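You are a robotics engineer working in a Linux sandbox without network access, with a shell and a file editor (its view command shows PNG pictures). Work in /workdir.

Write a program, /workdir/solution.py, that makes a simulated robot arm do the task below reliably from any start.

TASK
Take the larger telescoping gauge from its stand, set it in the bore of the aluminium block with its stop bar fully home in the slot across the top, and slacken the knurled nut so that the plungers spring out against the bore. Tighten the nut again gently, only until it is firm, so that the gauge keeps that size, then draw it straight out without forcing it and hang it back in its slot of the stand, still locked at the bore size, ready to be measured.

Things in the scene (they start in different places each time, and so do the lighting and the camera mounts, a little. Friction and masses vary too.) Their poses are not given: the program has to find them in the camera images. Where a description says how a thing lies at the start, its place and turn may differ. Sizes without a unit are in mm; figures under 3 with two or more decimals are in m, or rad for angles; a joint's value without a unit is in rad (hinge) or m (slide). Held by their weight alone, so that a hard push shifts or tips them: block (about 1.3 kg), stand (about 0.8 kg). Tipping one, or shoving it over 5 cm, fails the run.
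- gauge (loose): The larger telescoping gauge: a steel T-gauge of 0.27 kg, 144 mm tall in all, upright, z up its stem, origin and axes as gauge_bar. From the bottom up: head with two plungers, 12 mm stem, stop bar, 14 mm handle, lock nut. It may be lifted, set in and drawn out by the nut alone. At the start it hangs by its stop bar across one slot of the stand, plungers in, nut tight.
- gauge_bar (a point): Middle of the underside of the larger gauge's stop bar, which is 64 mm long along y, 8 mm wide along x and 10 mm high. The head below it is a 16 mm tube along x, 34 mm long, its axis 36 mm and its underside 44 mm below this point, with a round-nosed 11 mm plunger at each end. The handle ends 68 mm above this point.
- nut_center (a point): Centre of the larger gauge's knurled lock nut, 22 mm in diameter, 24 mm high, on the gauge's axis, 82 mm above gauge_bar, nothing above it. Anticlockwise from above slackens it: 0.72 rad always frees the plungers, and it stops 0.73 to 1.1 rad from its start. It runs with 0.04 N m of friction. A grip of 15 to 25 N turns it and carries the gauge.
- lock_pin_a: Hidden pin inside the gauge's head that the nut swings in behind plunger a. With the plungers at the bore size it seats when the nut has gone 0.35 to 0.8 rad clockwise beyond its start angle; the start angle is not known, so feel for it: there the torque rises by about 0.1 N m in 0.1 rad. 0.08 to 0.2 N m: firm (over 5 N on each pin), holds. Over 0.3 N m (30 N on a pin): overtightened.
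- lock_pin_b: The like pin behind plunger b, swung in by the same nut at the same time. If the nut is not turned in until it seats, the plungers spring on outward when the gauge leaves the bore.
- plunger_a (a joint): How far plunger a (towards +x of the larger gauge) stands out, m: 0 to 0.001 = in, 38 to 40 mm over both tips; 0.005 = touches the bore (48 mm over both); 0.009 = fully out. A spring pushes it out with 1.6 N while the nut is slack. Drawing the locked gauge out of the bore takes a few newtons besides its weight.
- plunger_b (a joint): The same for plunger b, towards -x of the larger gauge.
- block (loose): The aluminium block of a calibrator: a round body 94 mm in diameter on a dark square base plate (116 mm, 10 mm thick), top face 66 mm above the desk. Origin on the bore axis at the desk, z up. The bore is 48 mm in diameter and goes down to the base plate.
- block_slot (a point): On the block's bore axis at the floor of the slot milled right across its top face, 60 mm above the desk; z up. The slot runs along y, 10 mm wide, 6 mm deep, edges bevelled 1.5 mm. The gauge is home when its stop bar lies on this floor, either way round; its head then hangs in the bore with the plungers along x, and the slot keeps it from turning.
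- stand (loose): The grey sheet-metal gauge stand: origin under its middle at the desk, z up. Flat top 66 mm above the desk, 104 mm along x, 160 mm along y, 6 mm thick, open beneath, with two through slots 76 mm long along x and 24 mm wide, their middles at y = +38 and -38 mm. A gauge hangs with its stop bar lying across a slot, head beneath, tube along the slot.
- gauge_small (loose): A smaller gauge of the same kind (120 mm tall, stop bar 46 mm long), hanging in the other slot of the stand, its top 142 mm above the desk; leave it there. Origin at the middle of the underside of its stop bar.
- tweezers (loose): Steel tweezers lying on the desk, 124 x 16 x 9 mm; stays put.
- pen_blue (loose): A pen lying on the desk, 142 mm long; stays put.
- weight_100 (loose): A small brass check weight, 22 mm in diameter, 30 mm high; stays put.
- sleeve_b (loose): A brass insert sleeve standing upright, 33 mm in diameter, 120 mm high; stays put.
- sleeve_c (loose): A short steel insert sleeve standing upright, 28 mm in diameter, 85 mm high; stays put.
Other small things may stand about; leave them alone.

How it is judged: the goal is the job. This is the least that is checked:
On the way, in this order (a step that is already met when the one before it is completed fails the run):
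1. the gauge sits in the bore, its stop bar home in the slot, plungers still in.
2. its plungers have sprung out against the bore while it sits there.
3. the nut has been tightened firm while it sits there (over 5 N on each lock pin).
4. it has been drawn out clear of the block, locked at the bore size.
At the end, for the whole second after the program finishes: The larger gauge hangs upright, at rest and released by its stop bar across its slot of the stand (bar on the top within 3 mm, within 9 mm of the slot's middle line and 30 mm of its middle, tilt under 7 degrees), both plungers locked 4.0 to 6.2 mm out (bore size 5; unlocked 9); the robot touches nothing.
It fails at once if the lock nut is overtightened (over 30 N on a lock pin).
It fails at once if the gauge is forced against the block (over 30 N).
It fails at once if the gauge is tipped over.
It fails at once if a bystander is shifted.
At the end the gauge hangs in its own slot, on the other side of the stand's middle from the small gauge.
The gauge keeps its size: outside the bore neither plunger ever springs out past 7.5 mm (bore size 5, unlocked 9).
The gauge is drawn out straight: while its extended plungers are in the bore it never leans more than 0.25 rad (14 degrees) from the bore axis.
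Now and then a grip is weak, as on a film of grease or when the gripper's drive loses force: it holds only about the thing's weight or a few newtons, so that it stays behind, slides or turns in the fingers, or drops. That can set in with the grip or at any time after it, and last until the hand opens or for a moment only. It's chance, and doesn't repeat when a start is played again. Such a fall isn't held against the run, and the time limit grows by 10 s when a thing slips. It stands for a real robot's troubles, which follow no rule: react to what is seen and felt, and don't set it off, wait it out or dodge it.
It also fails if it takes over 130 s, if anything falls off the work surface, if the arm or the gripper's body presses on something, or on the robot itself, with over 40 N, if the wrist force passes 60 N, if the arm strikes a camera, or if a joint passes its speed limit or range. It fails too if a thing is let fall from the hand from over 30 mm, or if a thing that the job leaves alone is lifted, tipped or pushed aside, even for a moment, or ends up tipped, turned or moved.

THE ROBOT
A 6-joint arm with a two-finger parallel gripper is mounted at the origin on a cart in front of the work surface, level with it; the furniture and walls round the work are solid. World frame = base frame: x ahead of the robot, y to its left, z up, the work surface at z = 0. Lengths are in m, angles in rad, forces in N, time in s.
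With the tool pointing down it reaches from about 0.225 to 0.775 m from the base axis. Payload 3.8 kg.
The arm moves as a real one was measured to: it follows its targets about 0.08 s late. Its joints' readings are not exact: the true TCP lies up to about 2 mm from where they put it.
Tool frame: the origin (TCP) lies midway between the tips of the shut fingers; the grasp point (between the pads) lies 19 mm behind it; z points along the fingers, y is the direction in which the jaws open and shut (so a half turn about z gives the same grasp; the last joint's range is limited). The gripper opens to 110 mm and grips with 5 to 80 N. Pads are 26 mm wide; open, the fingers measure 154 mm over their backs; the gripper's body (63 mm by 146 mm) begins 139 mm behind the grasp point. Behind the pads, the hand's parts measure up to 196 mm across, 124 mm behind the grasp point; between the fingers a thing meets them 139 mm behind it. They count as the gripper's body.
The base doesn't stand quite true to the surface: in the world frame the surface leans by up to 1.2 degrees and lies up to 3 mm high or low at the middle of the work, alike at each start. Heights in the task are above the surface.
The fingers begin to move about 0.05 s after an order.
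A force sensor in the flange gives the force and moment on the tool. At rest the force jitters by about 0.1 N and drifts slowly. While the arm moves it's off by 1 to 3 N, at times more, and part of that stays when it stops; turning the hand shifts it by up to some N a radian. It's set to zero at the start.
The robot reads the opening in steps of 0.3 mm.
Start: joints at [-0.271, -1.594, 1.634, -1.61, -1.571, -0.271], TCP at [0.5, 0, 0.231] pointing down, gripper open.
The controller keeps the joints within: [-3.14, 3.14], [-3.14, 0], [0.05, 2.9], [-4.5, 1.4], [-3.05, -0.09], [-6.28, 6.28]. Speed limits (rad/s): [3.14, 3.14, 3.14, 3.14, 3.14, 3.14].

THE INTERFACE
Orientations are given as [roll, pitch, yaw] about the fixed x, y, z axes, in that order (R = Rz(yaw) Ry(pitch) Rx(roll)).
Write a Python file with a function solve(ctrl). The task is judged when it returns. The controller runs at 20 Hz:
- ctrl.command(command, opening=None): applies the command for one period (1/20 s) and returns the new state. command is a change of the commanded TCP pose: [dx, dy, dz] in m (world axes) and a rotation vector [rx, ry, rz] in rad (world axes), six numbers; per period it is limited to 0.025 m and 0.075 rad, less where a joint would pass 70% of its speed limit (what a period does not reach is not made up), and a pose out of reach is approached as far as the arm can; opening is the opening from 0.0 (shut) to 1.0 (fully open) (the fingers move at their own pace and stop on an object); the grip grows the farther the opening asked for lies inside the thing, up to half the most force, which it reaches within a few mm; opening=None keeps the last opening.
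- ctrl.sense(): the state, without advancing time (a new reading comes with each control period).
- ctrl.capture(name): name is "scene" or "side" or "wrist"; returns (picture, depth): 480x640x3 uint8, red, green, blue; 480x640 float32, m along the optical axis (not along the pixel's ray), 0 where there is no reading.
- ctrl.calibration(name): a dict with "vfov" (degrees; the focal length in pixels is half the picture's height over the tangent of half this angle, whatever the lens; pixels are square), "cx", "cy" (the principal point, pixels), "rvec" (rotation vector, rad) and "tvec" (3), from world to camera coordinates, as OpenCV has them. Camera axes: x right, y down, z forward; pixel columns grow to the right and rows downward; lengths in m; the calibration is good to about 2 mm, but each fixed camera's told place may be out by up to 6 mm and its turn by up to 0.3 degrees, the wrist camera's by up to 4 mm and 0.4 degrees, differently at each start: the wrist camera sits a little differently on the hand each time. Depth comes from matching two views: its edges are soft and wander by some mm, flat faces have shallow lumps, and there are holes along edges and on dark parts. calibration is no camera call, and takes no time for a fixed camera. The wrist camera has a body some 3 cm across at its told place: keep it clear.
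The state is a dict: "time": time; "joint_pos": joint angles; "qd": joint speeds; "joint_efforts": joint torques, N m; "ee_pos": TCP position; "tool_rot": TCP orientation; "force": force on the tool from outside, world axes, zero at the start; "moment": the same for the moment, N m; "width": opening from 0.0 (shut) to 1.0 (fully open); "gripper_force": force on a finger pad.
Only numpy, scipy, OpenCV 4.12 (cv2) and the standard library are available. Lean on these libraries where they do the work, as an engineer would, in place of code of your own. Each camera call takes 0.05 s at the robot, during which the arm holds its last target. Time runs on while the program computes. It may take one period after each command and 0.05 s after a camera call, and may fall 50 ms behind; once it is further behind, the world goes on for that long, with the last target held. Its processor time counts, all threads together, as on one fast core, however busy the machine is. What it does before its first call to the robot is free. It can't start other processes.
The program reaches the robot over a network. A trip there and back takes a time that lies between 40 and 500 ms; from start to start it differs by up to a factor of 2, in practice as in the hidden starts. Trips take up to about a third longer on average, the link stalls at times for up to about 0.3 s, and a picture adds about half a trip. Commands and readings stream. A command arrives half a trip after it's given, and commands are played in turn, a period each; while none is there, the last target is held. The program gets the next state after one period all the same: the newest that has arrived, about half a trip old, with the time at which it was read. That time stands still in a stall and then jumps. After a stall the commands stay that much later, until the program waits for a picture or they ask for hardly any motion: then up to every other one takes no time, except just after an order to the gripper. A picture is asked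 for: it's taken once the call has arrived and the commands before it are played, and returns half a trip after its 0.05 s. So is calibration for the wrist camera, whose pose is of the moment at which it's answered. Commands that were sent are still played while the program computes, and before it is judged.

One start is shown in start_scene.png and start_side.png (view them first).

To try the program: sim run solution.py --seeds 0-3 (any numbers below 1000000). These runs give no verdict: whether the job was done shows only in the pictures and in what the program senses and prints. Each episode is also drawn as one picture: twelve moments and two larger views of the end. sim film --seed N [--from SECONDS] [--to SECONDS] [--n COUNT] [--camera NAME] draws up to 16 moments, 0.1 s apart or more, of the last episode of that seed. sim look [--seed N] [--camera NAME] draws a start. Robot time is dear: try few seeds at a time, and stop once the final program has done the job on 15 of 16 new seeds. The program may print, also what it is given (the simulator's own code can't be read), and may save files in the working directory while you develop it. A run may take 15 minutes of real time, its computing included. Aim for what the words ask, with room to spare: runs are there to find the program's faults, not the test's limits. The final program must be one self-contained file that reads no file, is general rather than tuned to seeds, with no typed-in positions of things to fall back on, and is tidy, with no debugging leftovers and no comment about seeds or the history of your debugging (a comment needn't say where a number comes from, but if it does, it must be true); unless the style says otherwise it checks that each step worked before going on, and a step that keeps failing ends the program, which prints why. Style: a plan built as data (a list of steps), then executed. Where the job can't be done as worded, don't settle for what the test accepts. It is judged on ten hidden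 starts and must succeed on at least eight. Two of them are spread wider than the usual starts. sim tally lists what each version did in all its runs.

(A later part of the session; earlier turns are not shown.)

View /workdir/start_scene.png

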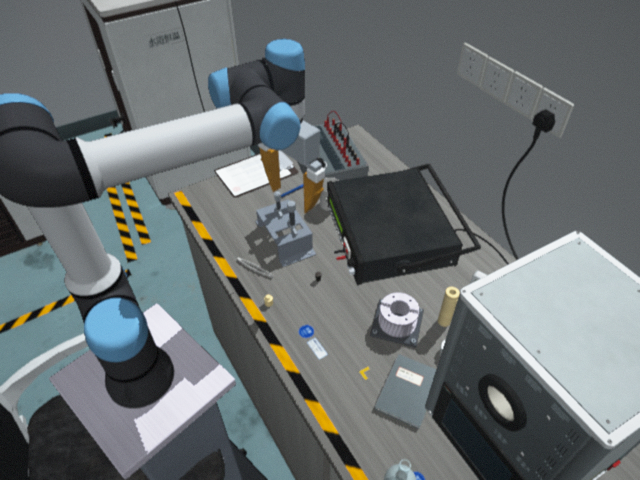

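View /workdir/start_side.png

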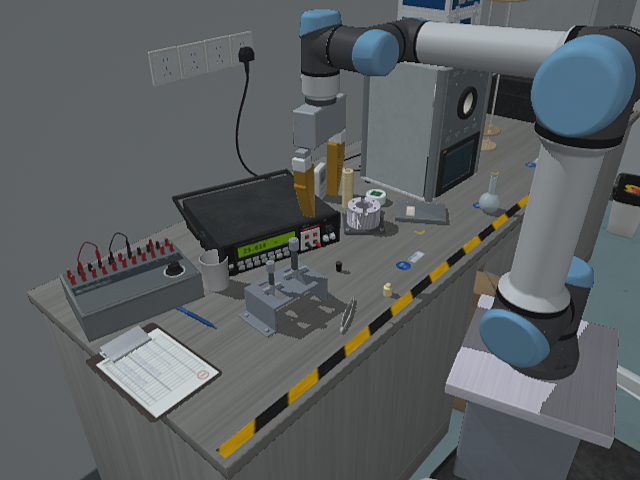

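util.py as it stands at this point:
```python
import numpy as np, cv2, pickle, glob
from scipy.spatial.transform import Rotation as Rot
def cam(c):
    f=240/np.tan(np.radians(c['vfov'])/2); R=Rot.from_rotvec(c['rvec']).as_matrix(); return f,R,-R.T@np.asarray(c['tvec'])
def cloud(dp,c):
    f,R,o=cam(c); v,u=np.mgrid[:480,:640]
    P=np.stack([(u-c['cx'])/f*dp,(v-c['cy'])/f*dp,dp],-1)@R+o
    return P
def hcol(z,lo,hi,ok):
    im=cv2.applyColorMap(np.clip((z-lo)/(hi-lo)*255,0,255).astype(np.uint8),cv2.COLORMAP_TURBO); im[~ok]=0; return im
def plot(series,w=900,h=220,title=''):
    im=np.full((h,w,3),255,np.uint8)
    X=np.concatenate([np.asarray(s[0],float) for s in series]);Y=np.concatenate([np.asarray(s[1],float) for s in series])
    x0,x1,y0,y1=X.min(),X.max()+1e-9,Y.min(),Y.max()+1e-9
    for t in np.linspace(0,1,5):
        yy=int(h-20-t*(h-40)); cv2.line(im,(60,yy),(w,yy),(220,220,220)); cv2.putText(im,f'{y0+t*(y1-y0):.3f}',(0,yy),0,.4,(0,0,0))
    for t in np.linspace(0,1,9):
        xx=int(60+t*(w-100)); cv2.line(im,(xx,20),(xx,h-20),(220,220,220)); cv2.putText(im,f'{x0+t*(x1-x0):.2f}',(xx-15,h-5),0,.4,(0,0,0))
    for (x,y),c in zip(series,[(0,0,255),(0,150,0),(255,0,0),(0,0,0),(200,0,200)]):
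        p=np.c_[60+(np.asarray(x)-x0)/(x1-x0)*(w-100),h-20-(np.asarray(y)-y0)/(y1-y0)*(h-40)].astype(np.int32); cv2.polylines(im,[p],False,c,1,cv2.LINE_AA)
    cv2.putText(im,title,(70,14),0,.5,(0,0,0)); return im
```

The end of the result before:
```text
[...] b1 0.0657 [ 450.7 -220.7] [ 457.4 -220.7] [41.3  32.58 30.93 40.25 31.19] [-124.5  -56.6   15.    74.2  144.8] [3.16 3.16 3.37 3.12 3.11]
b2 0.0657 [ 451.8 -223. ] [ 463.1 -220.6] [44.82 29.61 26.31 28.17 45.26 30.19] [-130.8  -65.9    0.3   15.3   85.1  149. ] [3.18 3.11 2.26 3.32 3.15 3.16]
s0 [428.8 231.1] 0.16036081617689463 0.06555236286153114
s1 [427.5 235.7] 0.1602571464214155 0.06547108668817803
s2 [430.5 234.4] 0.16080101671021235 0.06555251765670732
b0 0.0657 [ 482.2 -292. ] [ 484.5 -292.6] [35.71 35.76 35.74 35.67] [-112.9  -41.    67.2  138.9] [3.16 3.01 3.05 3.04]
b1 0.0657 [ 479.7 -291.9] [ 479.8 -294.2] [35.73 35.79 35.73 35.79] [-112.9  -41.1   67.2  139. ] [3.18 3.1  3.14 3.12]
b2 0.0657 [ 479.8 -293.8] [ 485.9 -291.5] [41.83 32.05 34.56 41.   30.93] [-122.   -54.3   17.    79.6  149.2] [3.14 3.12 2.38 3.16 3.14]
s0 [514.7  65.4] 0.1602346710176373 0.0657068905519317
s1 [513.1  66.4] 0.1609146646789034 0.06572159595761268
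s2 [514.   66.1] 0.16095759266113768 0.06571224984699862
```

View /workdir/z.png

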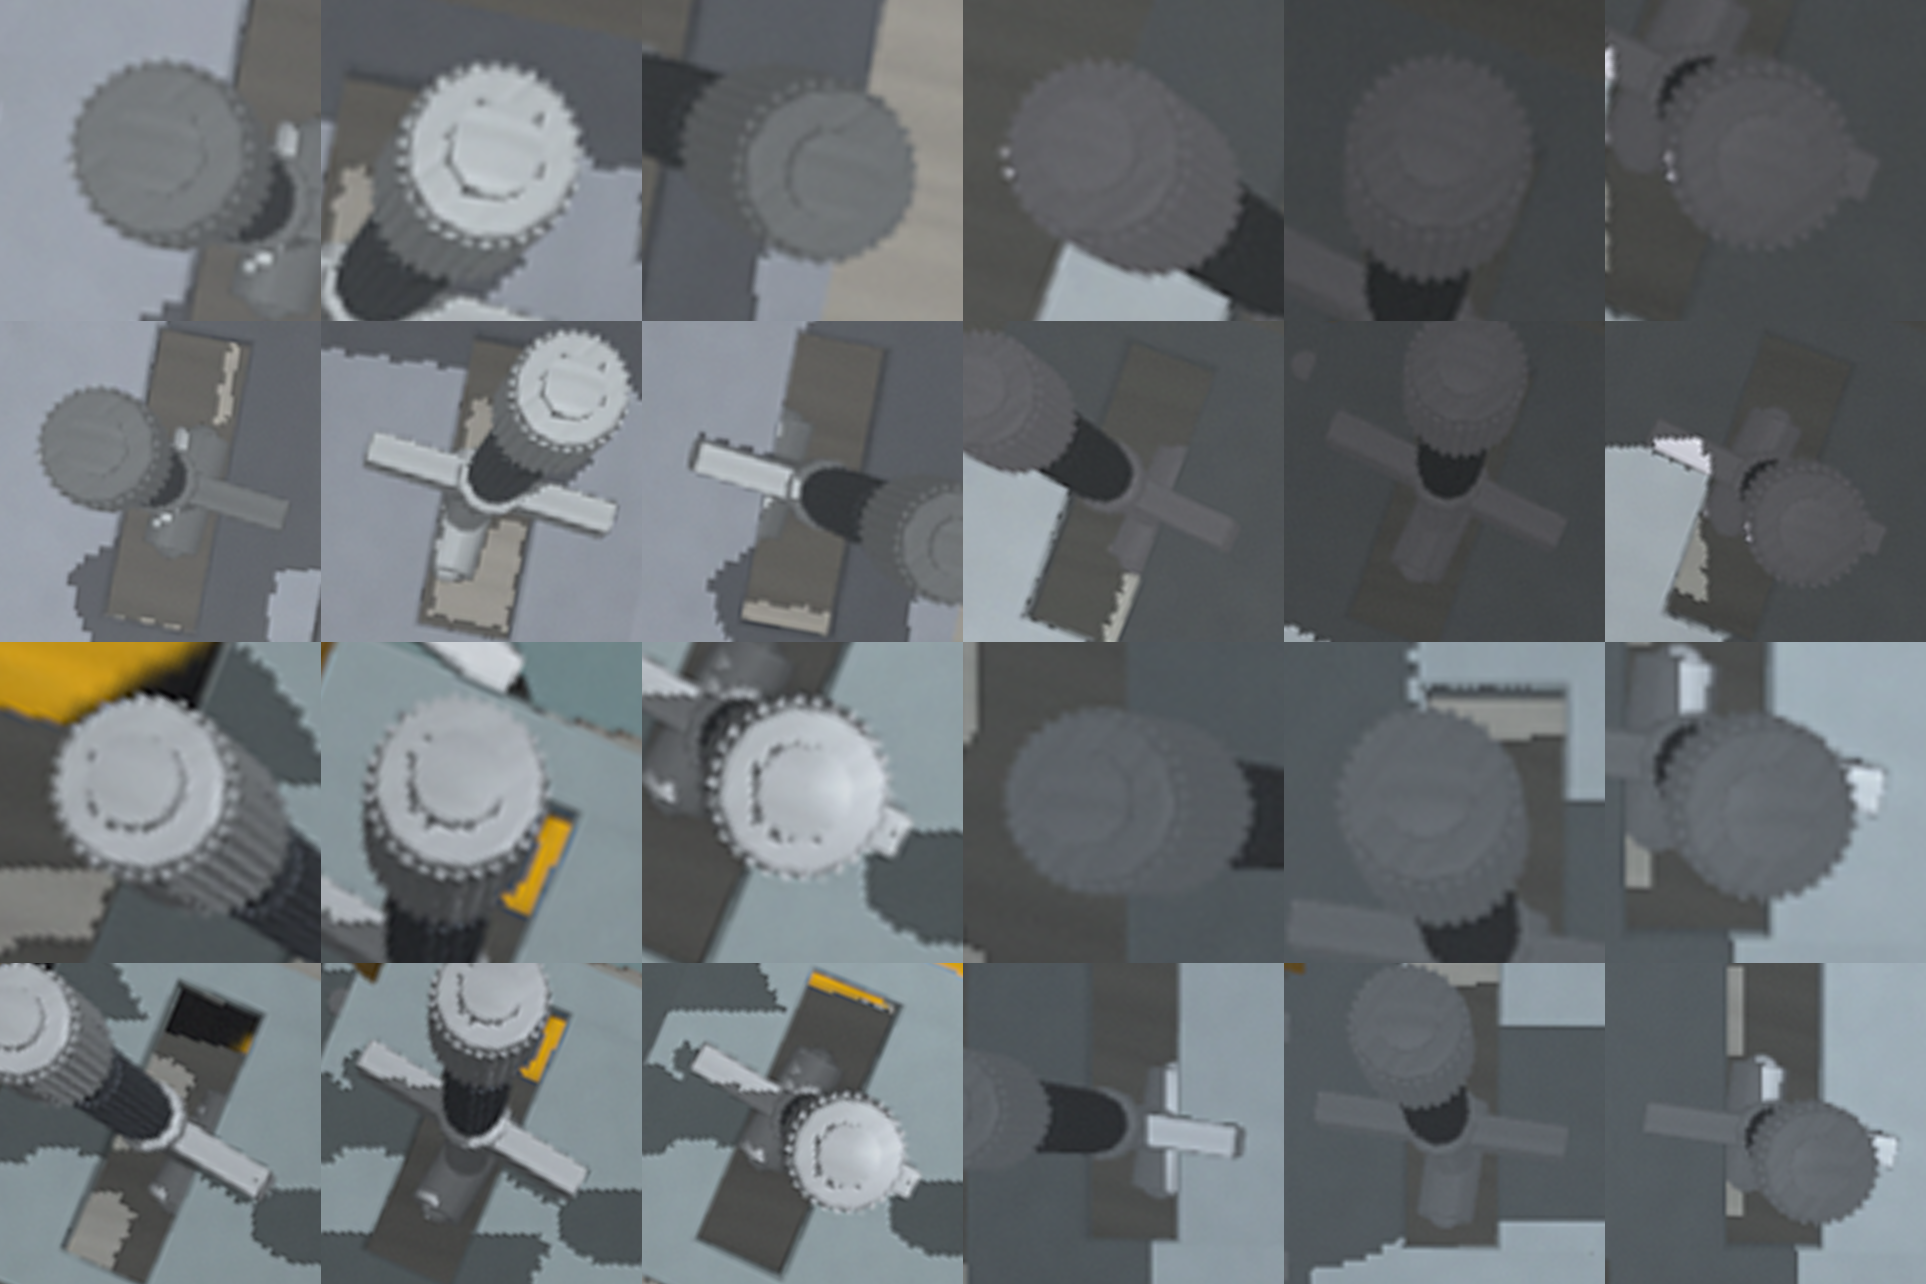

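```bash
cd /workdir; cat > core.py <<'E'
from dataclasses import dataclass

import cv2
import numpy as np
from scipy.spatial.transform import Rotation as Rot

MM = 0.001
PERIOD = 0.05
UP = np.array([0.0, 0.0, 1.0])

TOP_HEIGHT = 66 * MM
SLOT_DEPTH = 6 * MM
NUT_CENTRE = 82 * MM
NUT_TOP = 94 * MM
HEAD_DROP = 44 * MM
FULL_OPENING = 110 * MM
PAD_BACK = 19 * MM


class StepFailed(Exception):
    pass


def require(condition, why):
    if not condition:
        raise StepFailed(why)


def spin(angle):
    return Rot.from_rotvec(angle * UP)


def nearest_half_turn(angle, near):
    """The angle, give or take half turns, that lies nearest to `near`."""
    return near + (angle - near + np.pi / 2) % np.pi - np.pi / 2


@dataclass
class Pose:
    """Place and turn of an upright thing."""
    p: np.ndarray
    yaw: float


class View:
    """A picture with its depth, and the pose of the camera that took it."""

    def __init__(self, picture, depth, calibration, rot, origin):
        self.shade = np.log(picture.astype(np.float32) + 10)
        self.depth = depth
        self.focal = 240 / np.tan(np.radians(calibration["vfov"]) / 2)
        self.centre = np.array([calibration["cx"], calibration["cy"]])
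        self.rot, self.origin = rot, origin

    def cloud(self, stride=1):
        rows, cols = np.nonzero(self.depth[::stride, ::stride])
        pixels = np.c_[cols, rows] * stride
        rays = np.c_[(pixels - self.centre) / self.focal, np.ones(len(rows))]
        return self.rot.apply(rays * self.depth[rows * stride, cols * stride, None]) + self.origin

    def project(self, points):
        """Pixels and depths of an array of points."""
        q = (points - self.origin) @ self.rot.as_matrix()
        return (q[..., :2] / q[..., 2:] * self.focal + self.centre).astype(np.float32), q[..., 2]

    def sample(self, points):
        return cv2.remap(self.shade, self.project(points)[0], None, cv2.INTER_CUBIC, borderMode=cv2.BORDER_REPLICATE)


def camera_pose(calibration):
    rot = Rot.from_rotvec(calibration["rvec"]).inv()
    return rot, -rot.apply(calibration["tvec"])


def fit_desk(points):
    """The desk as z = a x + b y + c."""
    reach = np.hypot(points[:, 0], points[:, 1])
    points = points[(reach < 0.8) & (points[:, 0] > 0.25) & (abs(points[:, 2]) < 0.03)]
    require(len(points) > 200, "the desk is not in view")
    rows = np.c_[points[:, :2], np.ones(len(points))]
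    plane = np.array([0, 0, np.median(points[:, 2])])
    for tolerance in np.array([15, 8, 4, 3, 2, 1.5]) * MM:
        near = abs(points[:, 2] - rows @ plane) < tolerance
        plane = np.linalg.lstsq(rows[near], points[near, 2], rcond=None)[0]
    return plane


def plane_normal(plane):
    normal = np.array([-plane[0], -plane[1], 1])
    return normal / np.linalg.norm(normal)


def tilt_to(normal):
    return Rot.align_vectors([normal], [UP])[0]


def find_roughly(views):
    """Block and stand, from a map of where things are as high as their tops."""
    cell, corner, shape = 4 * MM, np.array([0.1, -0.7]), (200, 350)
    level, other = np.zeros(shape, bool), np.zeros(shape, bool)
    for view, stride in views:
        points = view.cloud(stride)
        plane = fit_desk(points[::7])
        height = points[:, 2] - points[:, :2] @ plane[:2] - plane[2]
        cells = np.floor((points[:, :2] - corner) / cell).astype(int)
        inside = ((cells >= 0) & (cells < shape)).all(1)
        level[tuple(cells[inside & (abs(height - 0.064) < 0.011)].T)] = True
        other[tuple(cells[inside & ((abs(height) < 0.02) | (abs(height - 0.14) < 0.055))].T)] = True
    evidence = np.where(level, 1, -1.0 * other).astype(np.float32)

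    def best(on, off):
        score = cv2.filter2D(evidence, -1, (on / on.sum() - off / off.sum()).astype(np.float32))
        peak = np.unravel_index(score.argmax(), shape)
        return score[peak], np.r_[corner + (np.array(peak) + 0.5) * cell, TOP_HEIGHT]

    x, y = np.mgrid[-30:31, -30:31] * cell
    r = np.hypot(x, y)
    block_score, block = best((r > 0.026) & (r < 0.045), (abs(r - 0.065) < 0.01) | (r < 0.016))
    stands = []
    for yaw in np.arange(-np.pi / 2, np.pi / 2, np.pi / 24):
        c, s = np.cos(yaw), np.sin(yaw)
        outside = np.maximum(abs(x * c + y * s) - 0.052, abs(y * c - x * s) - 0.08)
        stands.append((*best(abs(outside + 0.008) < 0.008, abs(outside - 0.014) < 0.008), yaw))
    stand_score, stand, yaw = max(stands, key=lambda found: found[0])
    require(block_score > 1.1, "the block is not to be seen")
    require(stand_score > 1.0, "the stand is not to be seen")
    return Pose(block, 0.0), Pose(stand, yaw)


# An outline is an array of rows: a point on an edge, then the direction across that edge.

def circle(x, y, z, radius, count):
    angles = np.linspace(0, 2 * np.pi, count, endpoint=False)
    across = np.c_[np.cos(angles), np.sin(angles), np.zeros(count)]
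    return np.c_[(across * radius + [x, y, z]) * MM, across]


def rectangle(x, y, z, half_x, half_y, spacing):
    rows = []
    for side in (-1, 1):
        rows += [[x + side * half_x, y + t, z, side, 0, 0] for t in np.linspace(1 - half_y, half_y - 1, round(2 * half_y / spacing))]
        rows += [[x + t, y + side * half_y, z, 0, side, 0] for t in np.linspace(1 - half_x, half_x - 1, round(2 * half_x / spacing))]
    return np.array(rows) * [MM, MM, MM, 1, 1, 1]


BLOCK_HOLES = np.vstack([circle(x, y, 0, 3.1, 12) for x in (-29.1, 29.1) for y in (-21.1, 21.1)])
STAND_EDGES = np.vstack([rectangle(0, 0, 0, 52, 80, 6), rectangle(0, 38, 0, 38, 12, 5), rectangle(0, -38, 0, 38, 12, 5)])


def edge_strength(view, outline, poses, z, gap):
    """Mean contrast across the outline for each row (x, y, yaw) of poses."""
    c, s = np.cos(poses[:, 2:]), np.sin(poses[:, 2:])
    sides = []
    for sign in (-1, 1):
        x, y, h = (outline[:, :3] + sign * gap * outline[:, 3:]).T
        sides.append(view.sample(np.dstack([poses[:, :1] + c * x - s * y, poses[:, 1:2] + s * x + c * y, z + h + 0 * c])))
    return np.log1p(np.linalg.norm(sides[0] - sides[1], axis=2) / 0.05).mean(1)


def match(outlines, guess, reach, swing):
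    """Coarse-to-fine search, within `reach` and `swing` of the guess, for the pose that
    lays each (view, outline) pair on the picture's edges. Returns the pose and its contrast."""
    lever = max(np.hypot(*outline[:, :2].T).max() for _, outline in outlines)
    best = np.r_[guess.p[:2], guess.yaw]
    for step in np.array([1.2, 0.4, 0.1]) * MM:
        shifts = np.arange(-np.ceil(reach / step), np.ceil(reach / step) + 1) * step
        count = np.ceil(swing * lever / step)
        turns = np.arange(-count, count + 1) * step / lever
        poses = best + np.stack(np.meshgrid(shifts, shifts, turns), -1).reshape(-1, 3)
        score = np.mean([edge_strength(view, outline, poses, guess.p[2], max(0.7 * step, 0.5 * MM))
                         for view, outline in outlines], axis=0)
        best = poses[score.argmax()]
        reach, swing = step, min(swing, 1.2 * step / lever)
    return Pose(np.r_[best[:2], guess.p[2]], best[2]), score.max()


def top_face(view, near, radius):
    """Points at about the height of `near` and within `radius` of it, and their height."""
    points = view.cloud()
    points = points[(np.hypot(*(points - near)[:, :2].T) < radius) & (abs(points[:, 2] - near[2]) < 0.014)]
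    require(len(points) > 800, "no top face where one was expected")
    height = np.median(points[:, 2])
    points = points[abs(points[:, 2] - height) < 3 * MM]
    return points, np.median(points[:, 2])


def locate_block(view, near):
    """Middle of the block's top face, and the turn of its slot, from the four holes in that face."""
    points, height = top_face(view, near.p, 0.07)
    centre, _ = cv2.minEnclosingCircle(top_face(view, np.r_[points[:, :2].mean(0), height], 0.054)[0][:, :2].astype(np.float32) / MM)
    pose, contrast = match([(view, BLOCK_HOLES)], Pose(np.r_[np.array(centre) * MM, height], 0.0), 4 * MM, np.pi / 2)
    require(contrast > 2.0, "the holes in the block's top are not to be seen")
    return pose, contrast


def locate_stand(view, near):
    points, height = top_face(view, near.p, 0.115)
    centre, sides, degrees = cv2.minAreaRect(points[:, :2].astype(np.float32) / MM)
    yaw = nearest_half_turn(np.radians(degrees + 90 * (sides[0] > sides[1])), near.yaw)
    pose, contrast = match([(view, STAND_EDGES)], Pose(np.r_[np.array(centre) * MM, height], yaw), 5 * MM, 0.08)
    return pose, contrast, sides


def find_nut(view, near, radius):
    """Top of the highest thing round `near`."""
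    points = view.cloud()
    points = points[(np.hypot(*(points - near)[:, :2].T) < radius) & (abs(points[:, 2] - near[2]) < 0.014)]
    require(len(points) > 150, "the gauge's nut is not to be seen")
    points = points[points[:, 2] > np.percentile(points[:, 2], 85) - 4 * MM]
    return np.median(points, axis=0)


def gauge_outline(view, guess, nut=True):
    """The edges of the stop bar and of the nut that face the camera's way."""
    to_camera = spin(-guess.yaw).apply(view.origin - guess.p)
    top, foot, rim = rectangle(0, 0, 10, 4, 32, 1.5), rectangle(0, 0, 0, 4, 32, 1.5), circle(0, 0, 93, 11.3, 72)
    foot = foot[foot[:, 3:] @ to_camera > 0.03]
    bar = np.vstack([top, foot])
    bar = bar[abs(bar[:, 1]) > 11 * MM]
    return np.vstack([bar, rim[rim[:, 3:] @ to_camera < 0.01]]) if nut else bar
E
cat > t3.py <<'E'
from core import *
import pickle,glob,time
for fn in sorted(glob.glob('data/p1*')):
  d=pickle.load(open(fn,'rb')); 
  def V(n):
    v=View(*d[n][:3],*camera_pose(d[n][2])); pl=fit_desk(v.cloud(3)); T=tilt_to(plane_normal(pl)).inv(); v.rot=T*v.rot; v.origin=T.apply(v.origin-pl[2]*UP); return v
  for n in ('b0','b1','b2'):
    t=time.process_time(); p,c=locate_block(V(n),Pose(np.r_[d[n][3]['ee_pos'][:2],.066],0)); print(n,(p.p*1000).round(1),round(p.yaw,4),c,time.process_time()-t)
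  for n in ('s0','s1','s2'):
    v=V(n); p,c,sd=locate_stand(v,Pose(np.r_[d[n][3]['ee_pos'][:2],.066],0)); 
    nut=find_nut(v,p.p+NUT_TOP*UP,.07); g=Pose(np.r_[nut[:2],p.p[2]],p.yaw); o=gauge_outline(v,g)
    a,ca=match([(v,o)],g,3*MM,.3); b,cb=match([(v,o[o[:,2]<.05])],a,1.2*MM,.03); e,ce=match([(v,o[o[:,2]>.05])],a,1.2*MM,0)
    rel=lambda q:(spin(-p.yaw).apply(q-p.p)*1000).round(1)
    print(n,round(p.yaw,4),round(c,2),np.round(sd),'nut',rel(nut),'all',rel(a.p)[:2],round(a.yaw-p.yaw,3),round(ca,2),'bar',rel(b.p)[:2],round(b.yaw-p.yaw,3),round(cb,2),'rim',rel(e.p)[:2],round(ce,2))
E
OMP_NUM_THREADS=1 python3 t3.py
```

```text
b0 [ 397.1 -262.4   65.8] 0.6098 3.3915043 0.5459566749999999
b1 [ 389.7 -261.1   65.8] 0.6124 3.3103762 0.327223413
b2 [ 388.4 -268.6   65.8] 0.6124 3.3869355 0.33434176800000004
s0 -0.1967 1.49 [163. 103.] nut [ 2.1 37.8 94.7] all [ 1.2 36.3] -0.093 1.5 bar [-0.  35.6] -0.146 1.15 rim [ 1.2 36.4] 2.33
s1 -0.1967 1.38 [211. 104.] nut [ 3.1 35.5 94.5] all [ 1.6 36.5] -0.096 2.16 bar [ 1.6 36.5] -0.096 2.1 rim [ 1.3 35.9] 2.43
s2 -0.194 1.46 [160. 103.] nut [ 0.7 33.3 94.7] all [ 1.4 36. ] -0.109 1.76 bar [ 0.8 36.5] -0.078 1.57 rim [ 1.3 36. ] 2.17
b0 [ 413.6 -254.1   66. ] 0.2793 3.344804 0.5201837710000006
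b1 [ 409.9 -253.5   65.9] 0.2793 3.332882 0.314287416
b2 [ 409.3 -257.1   66. ] 0.2793 3.349804 0.3326102679999998
s0 -0.3485 1.51 [159. 103.] nut [ -1.4 -35.1  94.9] all [ -1.3 -38.2] -0.081 1.16 bar [  0.3 -38.1] -0.022 1.15 rim [ -1.5 -38.2] 1.53
s1 -0.3492 0.8 [161. 127.] nut [  6.8 -37.5  94.7] all [  4.3 -37.9] -0.1 1.27 bar [  4.4 -37.8] -0.096 1.2 rim [  4.2 -37.9] 1.46
s2 1.2899 0.61 [158. 191.] nut [-38.3  21.7  94.9] all [-37.3  20.9] -0.264 0.86 bar [-37.   20.4] -0.292 0.72 rim [-37.3  21.1] 1.27
b0 [ 453.  -217.2   65.7] -0.1665 3.374993 0.42551080500000005
b1 [ 449.6 -220.9   65.6] -0.1614 3.5420825 0.330238853
b2 [ 453.4 -224.4   65.6] -0.164 3.6166153 0.3125901500000001
s0 -0.435 1.19 [160. 151.] nut [-21.2 -35.2  94.2] all [-21.6 -38.1] -0.115 2.33 bar [-21.6 -38.2] -0.115 1.94 rim [-21.7 -37.9] 3.09
s1 -0.4127 1.8 [159. 105.] nut [  0.2 -36.2  94.4] all [ -1.4 -37.5] -0.128 1.77 bar [ -1.5 -37.1] -0.128 1.93 rim [ -0.7 -37.3] 1.58
s2 -0.4202 1.41 [160. 123.] nut [ 12.9 -38.4  94.2] all [ 13.1 -36.8] -0.121 1.62 bar [ 13.1 -36.7] -0.124 1.69 rim [ 12.6 -38.6] 1.83
b0 [ 483.1 -289.    65.6] -0.228 3.4363701 0.34239428400000094
b1 [ 478.3 -290.8   65.6] -0.228 3.5163698 0.31513590099999966
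b2 [ 480.2 -295.5   65.6] -0.2255 3.5819626 0.28851157999999977
s0 -1.5671 0.62 [180. 159.] nut [42.5 19.6 94.2] all [45.  20.2] 0.389 1.01 bar [43.1 19.5] 0.442 0.74 rim [45.1 20.3] 1.84
s1 -0.0018 1.65 [104. 158.] nut [  9.8 -39.9  94.4] all [  8.5 -39.8] -0.143 1.3 bar [  8.4 -40. ] -0.143 1.13 rim [  8.7 -39.7] 1.74
s2 -0.0037 1.69 [158. 102.] nut [  7.4 -41.2  94.3] all [  8.2 -39.8] -0.121 1.63 bar [  8.2 -39.5] -0.124 1.22 rim [  8.3 -40. ] 2.47
```

```bash
cd /workdir; python3 - <<'E'
s=open('core.py').read()
a=s.index('def top_face'); b=s.index('def find_nut')
s=s[:a]+'''def top_face(view, near, radius):
    """The largest level patch at about the height of `near` and within `radius` of it:
    its points' places in mm, and its height."""
    points = view.cloud()
    close = (np.hypot(*(points - near)[:, :2].T) < radius) & (abs(points[:, 2] - near[2]) < 0.016)
    require(close.sum() > 800, "no top face where one was expected")
    seen = view.depth > 0
    mask = np.zeros(seen.shape, np.uint8)
    mask[seen] = close & (abs(points[:, 2] - np.median(points[close, 2]) + 2 * MM) < 6 * MM)
    mask = cv2.morphologyEx(cv2.medianBlur(mask, 3), cv2.MORPH_OPEN, np.ones((5, 5), np.uint8))
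    _, labels, stats, _ = cv2.connectedComponentsWithStats(mask)
    areas = stats[1:, cv2.CC_STAT_AREA]
    require(areas.max(initial=0) > 800, "no top face where one was expected")
    points = points[np.isin(labels[seen], 1 + np.nonzero(areas > 0.3 * areas.max())[0])]
    return (points[:, :2] / MM).astype(np.float32), np.median(points[:, 2])


def locate_block(view, near):
    """Middle of the block's top face, and the turn of its slot, from the four holes in that face."""
    places, height = top_face(view, near.p, 0.075)
    centre, _ = cv2.minEnclosingCircle(places)
    pose, contrast = match([(view, BLOCK_HOLES)], Pose(np.r_[np.array(centre) * MM, height], 0.0), 4 * MM, np.pi / 2)
    require(contrast > 2.0, "the holes in the block's top are not to be seen")
    return pose, contrast


def locate_stand(view, near):
    places, height = top_face(view, near.p, 0.115)
    centre, sides, degrees = cv2.minAreaRect(places)
    yaw = nearest_half_turn(np.radians(degrees + 90 * (sides[0] > sides[1])), near.yaw)
    pose, contrast = match([(view, STAND_EDGES)], Pose(np.r_[np.array(centre) * MM, height], yaw), 5 * MM, 0.08)
    return pose, contrast, sides


'''+s[b:]
open('core.py','w').write(s)
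E
OMP_NUM_THREADS=1 python3 t3.py | grep ^s
python3 -c "
from util import *
for fn in sorted(glob.glob('data/p1*')):
  d=pickle.load(open(fn,'rb')); L=d['log']; W=np.array([np.r_[l[0]['force'],l[0]['moment']] for l in L]); y=np.unwrap([l[0]['tool_rot'][2] for l in L])
  for A in (np.c_[np.ones_like(y),np.sin(y),np.cos(y)],np.c_[np.ones_like(y),np.sin(y),np.cos(y),np.sin(2*y),np.cos(2*y)]):
    k=np.linalg.lstsq(A,W,rcond=None)[0]; r=W-A@k; print(r.std(0).round(3),k[:,5].round(3), np.convolve(r[:,5],np.ones(10)/10,'valid').std().round(4))
"
```

```text
s0 -0.1966 1.49 [164. 105.] nut [ 2.1 37.9 94.8] all [ 1.3 36.4] -0.093 1.5 bar [-0.2 35.8] -0.159 1.15 rim [ 1.3 36.4] 2.33
s1 -0.197 1.38 [162. 106.] nut [ 3.1 35.6 94.6] all [ 1.5 36.5] -0.096 2.16 bar [ 1.5 36.5] -0.096 2.11 rim [ 1.3 35.9] 2.42
s2 -0.1945 1.46 [163. 104.] nut [ 0.8 33.4 94.7] all [ 1.4 36.1] -0.106 1.76 bar [ 0.8 36.5] -0.078 1.57 rim [ 1.4 36.1] 2.17
s0 -0.3478 1.51 [163. 105.] nut [ -1.4 -35.1  94.9] all [ -1.3 -38.1] -0.081 1.16 bar [  0.3 -38.1] -0.022 1.15 rim [ -1.6 -38.4] 1.53
s1 -0.3476 1.21 [163. 106.] nut [  0.6 -37.5  94.8] all [ -1.9 -37.9] -0.1 1.27 bar [ -1.8 -37.8] -0.1 1.2 rim [ -2.  -37.9] 1.46
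s2 -0.3496 1.4 [162. 106.] nut [ -2.4 -38.8  95. ] all [ -1.4 -37.7] -0.09 1.28 bar [ -1.3 -37.8] -0.093 1.34 rim [ -1.5 -37.5] 1.23
s0 -0.4139 2.21 [162. 106.] nut [ -1.2 -34.4  94.3] all [ -1.6 -37.4] -0.134 2.32 bar [ -1.5 -37.8] -0.124 1.94 rim [ -1.7 -37.3] 3.09
s1 -0.4127 1.8 [162. 106.] nut [  0.3 -36.3  94.5] all [ -1.4 -37.4] -0.128 1.77 bar [ -1.4 -37.1] -0.128 1.94 rim [ -0.7 -37.3] 1.58
s2 -0.4127 2.23 [162. 105.] nut [ -1.5 -38.5  94.3] all [ -1.4 -36.9] -0.124 1.62 bar [ -1.2 -36.7] -0.131 1.69 rim [ -1.9 -38.7] 1.84
s0 -0.0055 1.76 [162. 104.] nut [  8.8 -36.3  94.4] all [  8.5 -39.6] -0.106 1.47 bar [  9.3 -40.3] -0.09 1.37 rim [  8.5 -39.4] 1.86
s1 -0.0029 1.65 [107. 162.] nut [  9.9 -39.9  94.4] all [  8.6 -39.8] -0.14 1.3 bar [  8.5 -40. ] -0.143 1.13 rim [  8.8 -39.7] 1.74
s2 -0.0041 1.69 [161. 104.] nut [  7.4 -41.2  94.4] all [  8.2 -39.8] -0.121 1.63 bar [  8.2 -39.5] -0.124 1.23 rim [  8.3 -40. ] 2.47
[0.619 0.642 0.665 0.037 0.014 0.01 ] [0.065 0.084 0.071] 0.0049
[0.613 0.64  0.664 0.037 0.014 0.01 ] [ 0.073  0.083  0.085 -0.002  0.007] 0.0047
[0.615 0.627 0.567 0.03  0.012 0.008] [-0.013  0.008 -0.016] 0.0044
[0.613 0.61  0.565 0.029 0.012 0.008] [-0.011  0.007 -0.012 -0.     0.003] 0.0043
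[0.59  0.626 0.582 0.031 0.009 0.009] [-0.032  0.007 -0.032] 0.004
[0.581 0.622 0.574 0.03  0.009 0.009] [-0.029  0.005 -0.027 -0.003  0.003] 0.0039
[0.602 0.661 0.536 0.045 0.012 0.009] [-0.009  0.093 -0.007] 0.0045
[0.596 0.66  0.536 0.044 0.012 0.008] [-0.004  0.093  0.003 -0.002  0.005] 0.0044
```

```bash
cd /workdir; cat > arm.py <<'E'


@dataclass
class Reading:
    """What the arm senses, in the desk's frame, with the force sensor's offset taken out."""
    time: float
    p: np.ndarray
    yaw: float
    force: np.ndarray
    twist: float
    width: float
    grip: float


class Arm:
    """Moves the hand upright over the desk. Places are in the desk's frame; at yaw 0 the jaws open along y."""
    DOWN = Rot.from_euler("y", np.pi)

    def __init__(self, ctrl):
        self.ctrl = ctrl
        self.state = ctrl.sense()
        self.tilt, self.desk_origin = Rot.identity(), np.zeros(3)
        self.sent_p, self.sent_rot = self.tool_pose()
        self.p, self.yaw = self.sent_p, 0.0
        self.opening = FULL_OPENING
        self.offset = np.zeros((3, 4))
        self.trail = []
        self.read(self.state)

    def tool_pose(self):
        return np.array(self.state["ee_pos"]), Rot.from_euler("xyz", self.state["tool_rot"])

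    def to_desk(self, point):
        return self.tilt.inv().apply(point - self.desk_origin)

    def set_desk(self, plane):
        self.tilt, self.desk_origin = tilt_to(plane_normal(plane)), plane[2] * UP
        self.p = self.to_desk(self.sent_p)

    def read(self, state):
        self.state = state
        p, rot = self.tool_pose()
        yaw = self.yaw + (spin(-self.yaw) * self.tilt.inv() * rot * self.DOWN.inv()).as_rotvec()[2]
        force, moment = self.tilt.inv().apply([state["force"], state["moment"]])
        load = np.r_[force, moment[2]] - np.array([1, np.sin(yaw), np.cos(yaw)]) @ self.offset
        self.now = Reading(state["time"], self.to_desk(p), yaw, load[:3], load[3],
                           state["width"] * FULL_OPENING, state["gripper_force"])
        if not self.trail or self.now.time > self.trail[-1].time:
            self.trail.append(self.now)

    def learn_offset(self):
        """Fits the sensor's offset, a sinusoid of the hand's yaw, to the readings so far (all empty-handed)."""
        rows = [[1, np.sin(r.yaw), np.cos(r.yaw)] for r in self.trail]
        self.offset = np.linalg.lstsq(rows, [np.r_[r.force, r.twist] for r in self.trail], rcond=None)[0]

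    def step(self, p=None, yaw=None):
        self.p = self.p if p is None else np.array(p)
        self.yaw = self.yaw if yaw is None else yaw
        p, rot = self.tilt.apply(self.p) + self.desk_origin, self.tilt * spin(self.yaw) * self.DOWN
        change = np.r_[p - self.sent_p, (rot * self.sent_rot.inv()).as_rotvec()]
        self.sent_p, self.sent_rot = p, rot
        self.read(self.ctrl.command(change, self.opening / FULL_OPENING))

    def hold(self, seconds):
        for _ in range(round(seconds / PERIOD)):
            self.step()

    def settle(self):
        """Waits until all commands are played; asking for the wrist calibration does just that."""
        self.hold(0.2)
        self.ctrl.calibration("wrist")
        self.read(self.ctrl.sense())

    def move(self, p, yaw=None, speed=0.35):
        """A smooth straight move with the given top speed."""
        p0, yaw0 = self.p, self.yaw
        shift, turn = p - p0, 0.0 if yaw is None else yaw - yaw0
        distance = np.linalg.norm(shift)
        seconds = max(1.5 * distance / speed, 1.5 * abs(turn) / 1.4, np.sqrt(6 * distance / 1.2), 0.2)
        count = int(np.ceil(seconds / PERIOD))
        for t in np.arange(1, count + 1) / count:
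            share = t * t * (3 - 2 * t)
            self.step(p0 + share * shift, yaw0 + share * turn)


class Eye:
    """The wrist camera and how it sits on the hand."""

    def __init__(self, arm):
        self.arm = arm
        self.calibration = arm.ctrl.calibration("wrist")
        rot, origin = camera_pose(self.calibration)
        tool_p, tool_rot = arm.tool_pose()
        self.rot, self.origin = tool_rot.inv() * rot, tool_rot.inv().apply(origin - tool_p)

    def shoot(self):
        self.arm.hold(0.3)
        picture, depth = self.arm.ctrl.capture("wrist")
        self.arm.read(self.arm.ctrl.sense())
        return (picture, depth, *self.arm.tool_pose())

    def view(self, shot):
        picture, depth, tool_p, tool_rot = shot
        return View(picture, depth, self.calibration, self.arm.tilt.inv() * tool_rot * self.rot,
                    self.arm.to_desk(tool_p + tool_rot.apply(self.origin)))

    def look(self):
        return self.view(self.shoot())

    def desk_plane(self, shot):
        """The desk in the world frame."""
        return fit_desk(self.arm.tilt.apply(self.view(shot).cloud(4)) + self.arm.desk_origin)

    def correct(self, shot, turn=Rot.identity(), shift=np.zeros(3)):
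        """Changes the mount so that what `shot` shows is turned and shifted so, in world axes."""
        tool_rot = shot[3]
        self.rot = tool_rot.inv() * turn * tool_rot * self.rot
        self.origin = self.origin + tool_rot.inv().apply(shift)
E
cat > rec.py <<'E'

import pickle as _pk, time as _tm, traceback as _tb
class _Rec:
    def __init__(s,c): s.c=c; s.log=[]; s.caps=[]
    def sense(s): return s.c.sense()
    def calibration(s,n): return s.c.calibration(n)
    def command(s,c,o=None):
        r=s.c.command(c,o); a=_A[0]; s.log.append((dict(r),a.p.copy(),a.yaw,a.opening)); return r
    def capture(s,n):
        r=s.c.capture(n); s.caps.append((n,r,s.c.sense())); return r
_A=[];_V=[]
_i=Arm.__init__
def _init(self,c): _A[:]=[self]; _i(self,c)
Arm.__init__=_init
_vi=View.__init__
def _vinit(self,picture,depth,cal,rot,origin):
    _vi(self,picture,depth,cal,rot,origin); _V.append((picture,depth,cal,rot.as_rotvec(),origin,_A[0].now.time,_A[0].now.p,_A[0].now.yaw))
View.__init__=_vinit
_solve=solve
def solve(ctrl):
    r=_Rec(ctrl); _V.clear()
    try: _solve(r)
    except Exception: print(_tb.format_exc())
    fn=f'/workdir/data/r_{int(_tm.time()*10)%10000000}.pkl'; print(fn)
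    _pk.dump(dict(log=r.log,views=_V,trail=[vars(t) for t in _A[0].trail]),open(fn,'wb'))
E
cat > exp.py <<'E'

def solve(ctrl):
    arm=Arm(ctrl); eye=Eye(arm)
    def say(*a): print(f'{arm.now.time:.2f}',*a)
    np.set_printoptions(precision=4,suppress=True)
    views=[]
    for n in ('scene','side'):
        c=ctrl.calibration(n); views.append((View(*ctrl.capture(n),c,*camera_pose(c)),1))
    shot=eye.shoot(); views.append((eye.view(shot),2))
    block,stand=find_roughly(views); arm.set_desk(eye.desk_plane(shot))
    shots=[]
    for yaw in (-np.pi/2,np.pi/2):
        arm.move(block.p+.125*UP,yaw); shots.append(eye.shoot())
    planes=[eye.desk_plane(s) for s in shots]; plane=np.mean(planes,0)
    eye.correct(shots[0],turn=Rot.align_vectors([plane_normal(plane)],[plane_normal(planes[0])])[0])
    arm.set_desk(np.mean([eye.desk_plane(s) for s in shots],0)); say(planes,[eye.desk_plane(s) for s in shots])
    a,b=[locate_block(eye.view(s),block)[0] for s in shots]; say(a,b)
    eye.correct(shots[0],shift=arm.tilt.apply((b.p-a.p)/2)); block=Pose((a.p+b.p)/2,(a.yaw+nearest_half_turn(b.yaw,a.yaw))/2)
    arm.move(stand.p+.13*UP,stand.yaw); v=eye.look(); stand,c,_=locate_stand(v,stand); say(stand,c)
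    nut=find_nut(v,stand.p+NUT_TOP*UP,.07); g0=Pose(np.r_[nut[:2],stand.p[2]],stand.yaw)
    for k in (np.pi,0):
        arm.move(g0.p+.11*UP,stand.yaw+k); v=eye.look(); g,c=match([(v,gauge_outline(v,g0))],g0,3*MM,.3); say(g,c,locate_stand(v,stand)[:2],find_nut(v,g.p+NUT_TOP*UP,.02))
    arm.learn_offset()
    arm.opening=.045; arm.move(g.p+.11*UP,g.yaw); arm.hold(.5)
    H=(NUT_CENTRE-PAD_BACK)*UP
    arm.move(g.p+H,speed=.08); eye.look()
    arm.opening=.026; arm.hold(.8)
    while arm.now.grip<17 and arm.opening>.012:
        arm.opening-=.0005; arm.hold(.1); arm.settle(); say(arm.opening,arm.now.width,arm.now.grip,arm.now.force)
    eye.look()
    arm.move(g.p+H+.08*UP,speed=.1); v=eye.look()
    gg=Pose(arm.now.p-H,g.yaw); say(gg,match([(v,gauge_outline(v,gg,False))],gg,3*MM,.1),arm.now.force)
    arm.move(block.p+H+.08*UP,block.yaw); v=eye.look()
    gg=Pose(arm.now.p-H,block.yaw); say(gg,match([(v,gauge_outline(v,gg,False))],gg,3*MM,.1),arm.now.force)
    arm.move(block.p+H+.003*UP,speed=.06); arm.settle(); f0=arm.now.force[2]
    while arm.now.force[2]-f0<8 and arm.p[2]>block.p[2]+H[2]-.009: arm.step(arm.p-.00006*UP)
    say(arm.p-block.p-H,arm.now.p-block.p-H); arm.hold(.5)
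    while arm.now.force[2]-f0>4: arm.step(arm.p+.00003*UP)
    eye.look(); y0=arm.yaw; m0=arm.now.twist
    while arm.now.twist-m0>-.12 and arm.yaw<y0+1.25: arm.step(yaw=arm.yaw+(.02 if arm.yaw<y0+.65 else .004))
    arm.hold(.5); eye.look()
    while arm.now.twist-m0<.115 and arm.yaw>y0-.95: arm.step(yaw=arm.yaw-(.025 if arm.yaw>y0-.25 else .003))
    arm.hold(1.5); eye.look()
    arm.opening=.045; arm.hold(1); eye.look(); arm.move(arm.p,block.yaw); eye.look()
    arm.move(block.p+.104*UP); eye.look(); arm.move(block.p+H-.006*UP)
    arm.opening=.026; arm.hold(.8)
    while arm.now.grip<17 and arm.opening>.012:
        arm.opening-=.0005; arm.hold(.1); arm.settle()
    arm.move(block.p+H+.08*UP,speed=.04); eye.look()
    side=np.sign(spin(-stand.yaw).apply(g.p-stand.p)[1]); home=stand.p+spin(stand.yaw).apply([0,side*.038,0])
    arm.move(home+H+.08*UP,stand.yaw); eye.look(); arm.move(home+H+.001*UP,speed=.06); arm.settle()
    arm.opening=.045; arm.hold(1); arm.move(home+.12*UP); eye.look()
E
cat core.py arm.py exp.py rec.py > probe2.py; sim run probe2.py --seeds 0-1
```

```text
seed 0: ran (101.48 s, 1.07 s of it while the program computed)
  peaks (forces smoothed over 0.04 s; joint_speed as a share of its limit): {'wrist_N': 9.06, 'joint_speed': 0.64}
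  printed:
    9.27 [array([ 0.0214,  0.0103, -0.0075]), array([ 0.0085,  0.0081, -0.002 ])] [array([ 0.0149,  0.0092, -0.0049]), array([ 0.0149,  0.0092, -0.005 ])]
    9.27 Pose(p=array([ 0.4803, -0.2895,  0.0654]), yaw=np.float64(-0.22803365743997894)) Pose(p=array([ 0.4829, -0.2951,  0.0654]), yaw=np.float64(-0.22803365743997894))
    12.06 Pose(p=array([0.509 , 0.1052, 0.0647]), yaw=np.float64(-0.0059153230895201605)) 1.6121137
    16.40 Pose(p=array([0.5167, 0.0648, 0.0647]), yaw=np.float64(-0.14592638612910755)) 1.4919051 (Pose(p=array([0.5085, 0.1046, 0.0648]), yaw=np.float64(-0.007144622540361152)), np.float32(1.7376796)) [0.5146 0.0651 0.1589]
    20.77 Pose(p=array([0.5174, 0.0649, 0.0647]), yaw=np.float64(-0.139703672216237)) 1.4541768 (Pose(p=array([0.5087, 0.1048, 0.0648]), yaw=np.float64(-0.004883488307940767)), np.float32(1.7727977)) [0.5193 0.0651 0.1591]
    24.87 0.0255 0.025608597285067872 0.0 [-0.0617 -0.8599  0.4138]
    25.50 0.024999999999999998 0.02492570135746606 0.0 [-0.163  -0.3366  0.4198]
    26.13 0.024499999999999997 0.024584253393665156 0.0 [-0.4026 -0.7142  0.2321]
    26.77 0.023999999999999997 0.02390135746606335 0.0 [-0.1522 -0.4983  0.3657]
    27.59 0.023499999999999997 0.023559909502262444 0.0 [ 0.0217 -0.63    0.7004]
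    28.24 0.022999999999999996 0.02287701357466063 0.0 [-0.1374 -0.8739  0.6583]
    29.08 0.022499999999999996 0.022535565610859728 0.0 [-0.2272 -0.7584  0.7865]
    29.73 0.021999999999999995 0.021852669683257917 0.04270507721230388 [ 0.0111 -0.6781  0.7511]
    30.48 0.021499999999999995 0.021511221719457015 0.5778644699603319 [-0.0331 -0.9872  0.5439]
    31.10 0.020999999999999994 0.02116977375565611 1.8648739345371723 [-0.2101 -0.9685  0.9603]
    31.77 0.020499999999999994 0.020486877828054303 3.5518917068839073 [-0.0437 -1.3863  0.9331]
    32.47 0.019999999999999993 0.020145429864253394 5.535455793142319 [-0.0954 -1.4939  0.7379]
    33.12 0.019499999999999993 0.01980398190045249 9.227841521351365 [-0.0309 -1.0693  0.8427]
    33.76 0.018999999999999993 0.019462533936651583 16.70767024741508 [-0.3762 -1.0297  0.9026]
    34.42 0.018499999999999992 0.019121085972850678 25.5053258955013 [-0.5399 -1.3125  0.7542]
    37.35 Pose(p=array([0.5172, 0.0649, 0.1444]), yaw=np.float64(-0.139703672216237)) (Pose(p=array([0.5171, 0.0647, 0.1444]), yaw=np.float64(-0.14592638612910755)), np.float32(2.08235)) [ 0.164   0.2461 -2.75  ]
    39.70 Pose(p=array([ 0.4815, -0.2922,  0.1451]), yaw=np.float64(-0.2280336574399789)) (Pose(p=array([ 0.4815, -0.292 ,  0.1451]), yaw=np.float64(-0.23425637135284944)), np.float32(2.0429037)) [ 0.0511  0.1889 -2.46  ]
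    50.35 [ 0.      0.     -0.0068] [ 0.0002 -0.     -0.0059]
    /workdir/data/r_2172809.pkl
seed 1: ran (101.12 s, 1.12 s of it while the program computed)
  peaks (forces smoothed over 0.04 s; joint_speed as a share of its limit): {'wrist_N': 9.65, 'joint_speed': 0.61}
  printed:
    9.31 [array([ 0.0172,  0.0106, -0.0073]), array([ 0.0124,  0.0079, -0.0061])] [array([ 0.0148,  0.0093, -0.0069]), array([ 0.0148,  0.0093, -0.0069])]
    9.31 Pose(p=array([ 0.3962, -0.263 ,  0.0656]), yaw=np.float64(0.6097978704574718)) Pose(p=array([ 0.3894, -0.2681,  0.0655]), yaw=np.float64(0.6123600463837636))
    12.38 Pose(p=array([0.4992, 0.0513, 0.065 ]), yaw=np.float64(-0.19777961784803386)) 1.344977
    16.79 Pose(p=array([0.5071, 0.0862, 0.065 ]), yaw=np.float64(-0.2942316834975274)) 1.8358315 (Pose(p=array([0.4992, 0.0513, 0.0649]), yaw=np.float64(-0.1972531942415168)), np.float32(1.4531626)) [0.5054 0.0875 0.1593]
    21.22 Pose(p=array([0.5082, 0.0865, 0.065 ]), yaw=np.float64(-0.2942316834975274)) 2.05713 (Pose(p=array([0.4995, 0.0515, 0.0649]), yaw=np.float64(-0.19890081099454796)), np.float32(1.3760688)) [0.5101 0.0854 0.1595]
    25.27 0.0255 0.025608597285067872 0.0 [ 0.464  -0.3492  0.4383]
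    25.97 0.024999999999999998 0.02492570135746606 0.0 [0.324  0.3056 0.3481]
    26.61 0.024499999999999997 0.024584253393665156 0.0 [ 0.0489 -0.0476 -0.1437]
    27.36 0.023999999999999997 0.02390135746606335 0.0 [ 0.3934 -0.1237  0.3619]
    28.01 0.023499999999999997 0.023559909502262444 0.0 [0.3184 0.1412 0.194 ]
    28.67 0.022999999999999996 0.02287701357466063 0.0 [ 0.1394 -0.133  -0.0966]
    29.32 0.022499999999999996 0.022535565610859728 0.0 [ 0.674  -0.0601  0.0769]
    29.99 0.021999999999999995 0.021852669683257917 0.12905627489089966 [ 0.1669 -0.1527  0.0362]
    30.68 0.021499999999999995 0.021511221719457015 0.5864353710785508 [ 0.5857 -0.0089 -0.064 ]
    31.31 0.020999999999999994 0.02116977375565611 1.8681498058140278 [ 0.2018 -0.6262  0.0084]
    32.02 0.020499999999999994 0.020486877828054303 3.5562048107385635 [ 0.1997 -0.1589  0.003 ]
    32.67 0.019999999999999993 0.020145429864253394 5.53861677646637 [-0.1722 -0.3787 -0.1402]
    33.31 0.019499999999999993 0.01980398190045249 9.225753630307736 [ 0.2195 -0.687   0.1859]
    33.96 0.018999999999999993 0.019462533936651583 16.707620099186897 [ 0.2059 -0.3665  0.0895]
    34.62 0.018499999999999992 0.019121085972850678 25.505240452475846 [-0.0848 -0.0095  0.42  ]
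    37.56 Pose(p=array([0.508 , 0.0866, 0.1447]), yaw=np.float64(-0.2942316834975274)) (Pose(p=array([0.5081, 0.0866, 0.1447]), yaw=np.float64(-0.2942316834975274)), np.float32(1.9492909)) [ 0.1669 -0.1868 -2.4328]
    40.04 Pose(p=array([ 0.3927, -0.2654,  0.1453]), yaw=np.float64(0.6110789584206178)) (Pose(p=array([ 0.3926, -0.2653,  0.1453]), yaw=np.float64(0.6079676014641825)), np.float32(2.2770927)) [ 0.3247  0.4063 -2.8227]
    50.46 [ 0.      0.     -0.0065] [ 0.0001 -0.0001 -0.0058]
    /workdir/data/r_2172853.pkl
seed 0 drawn, picture: /workdir/pics/film_9_0.png
seed 1 drawn, picture: /workdir/pics/film_9_1.png
2 run
```

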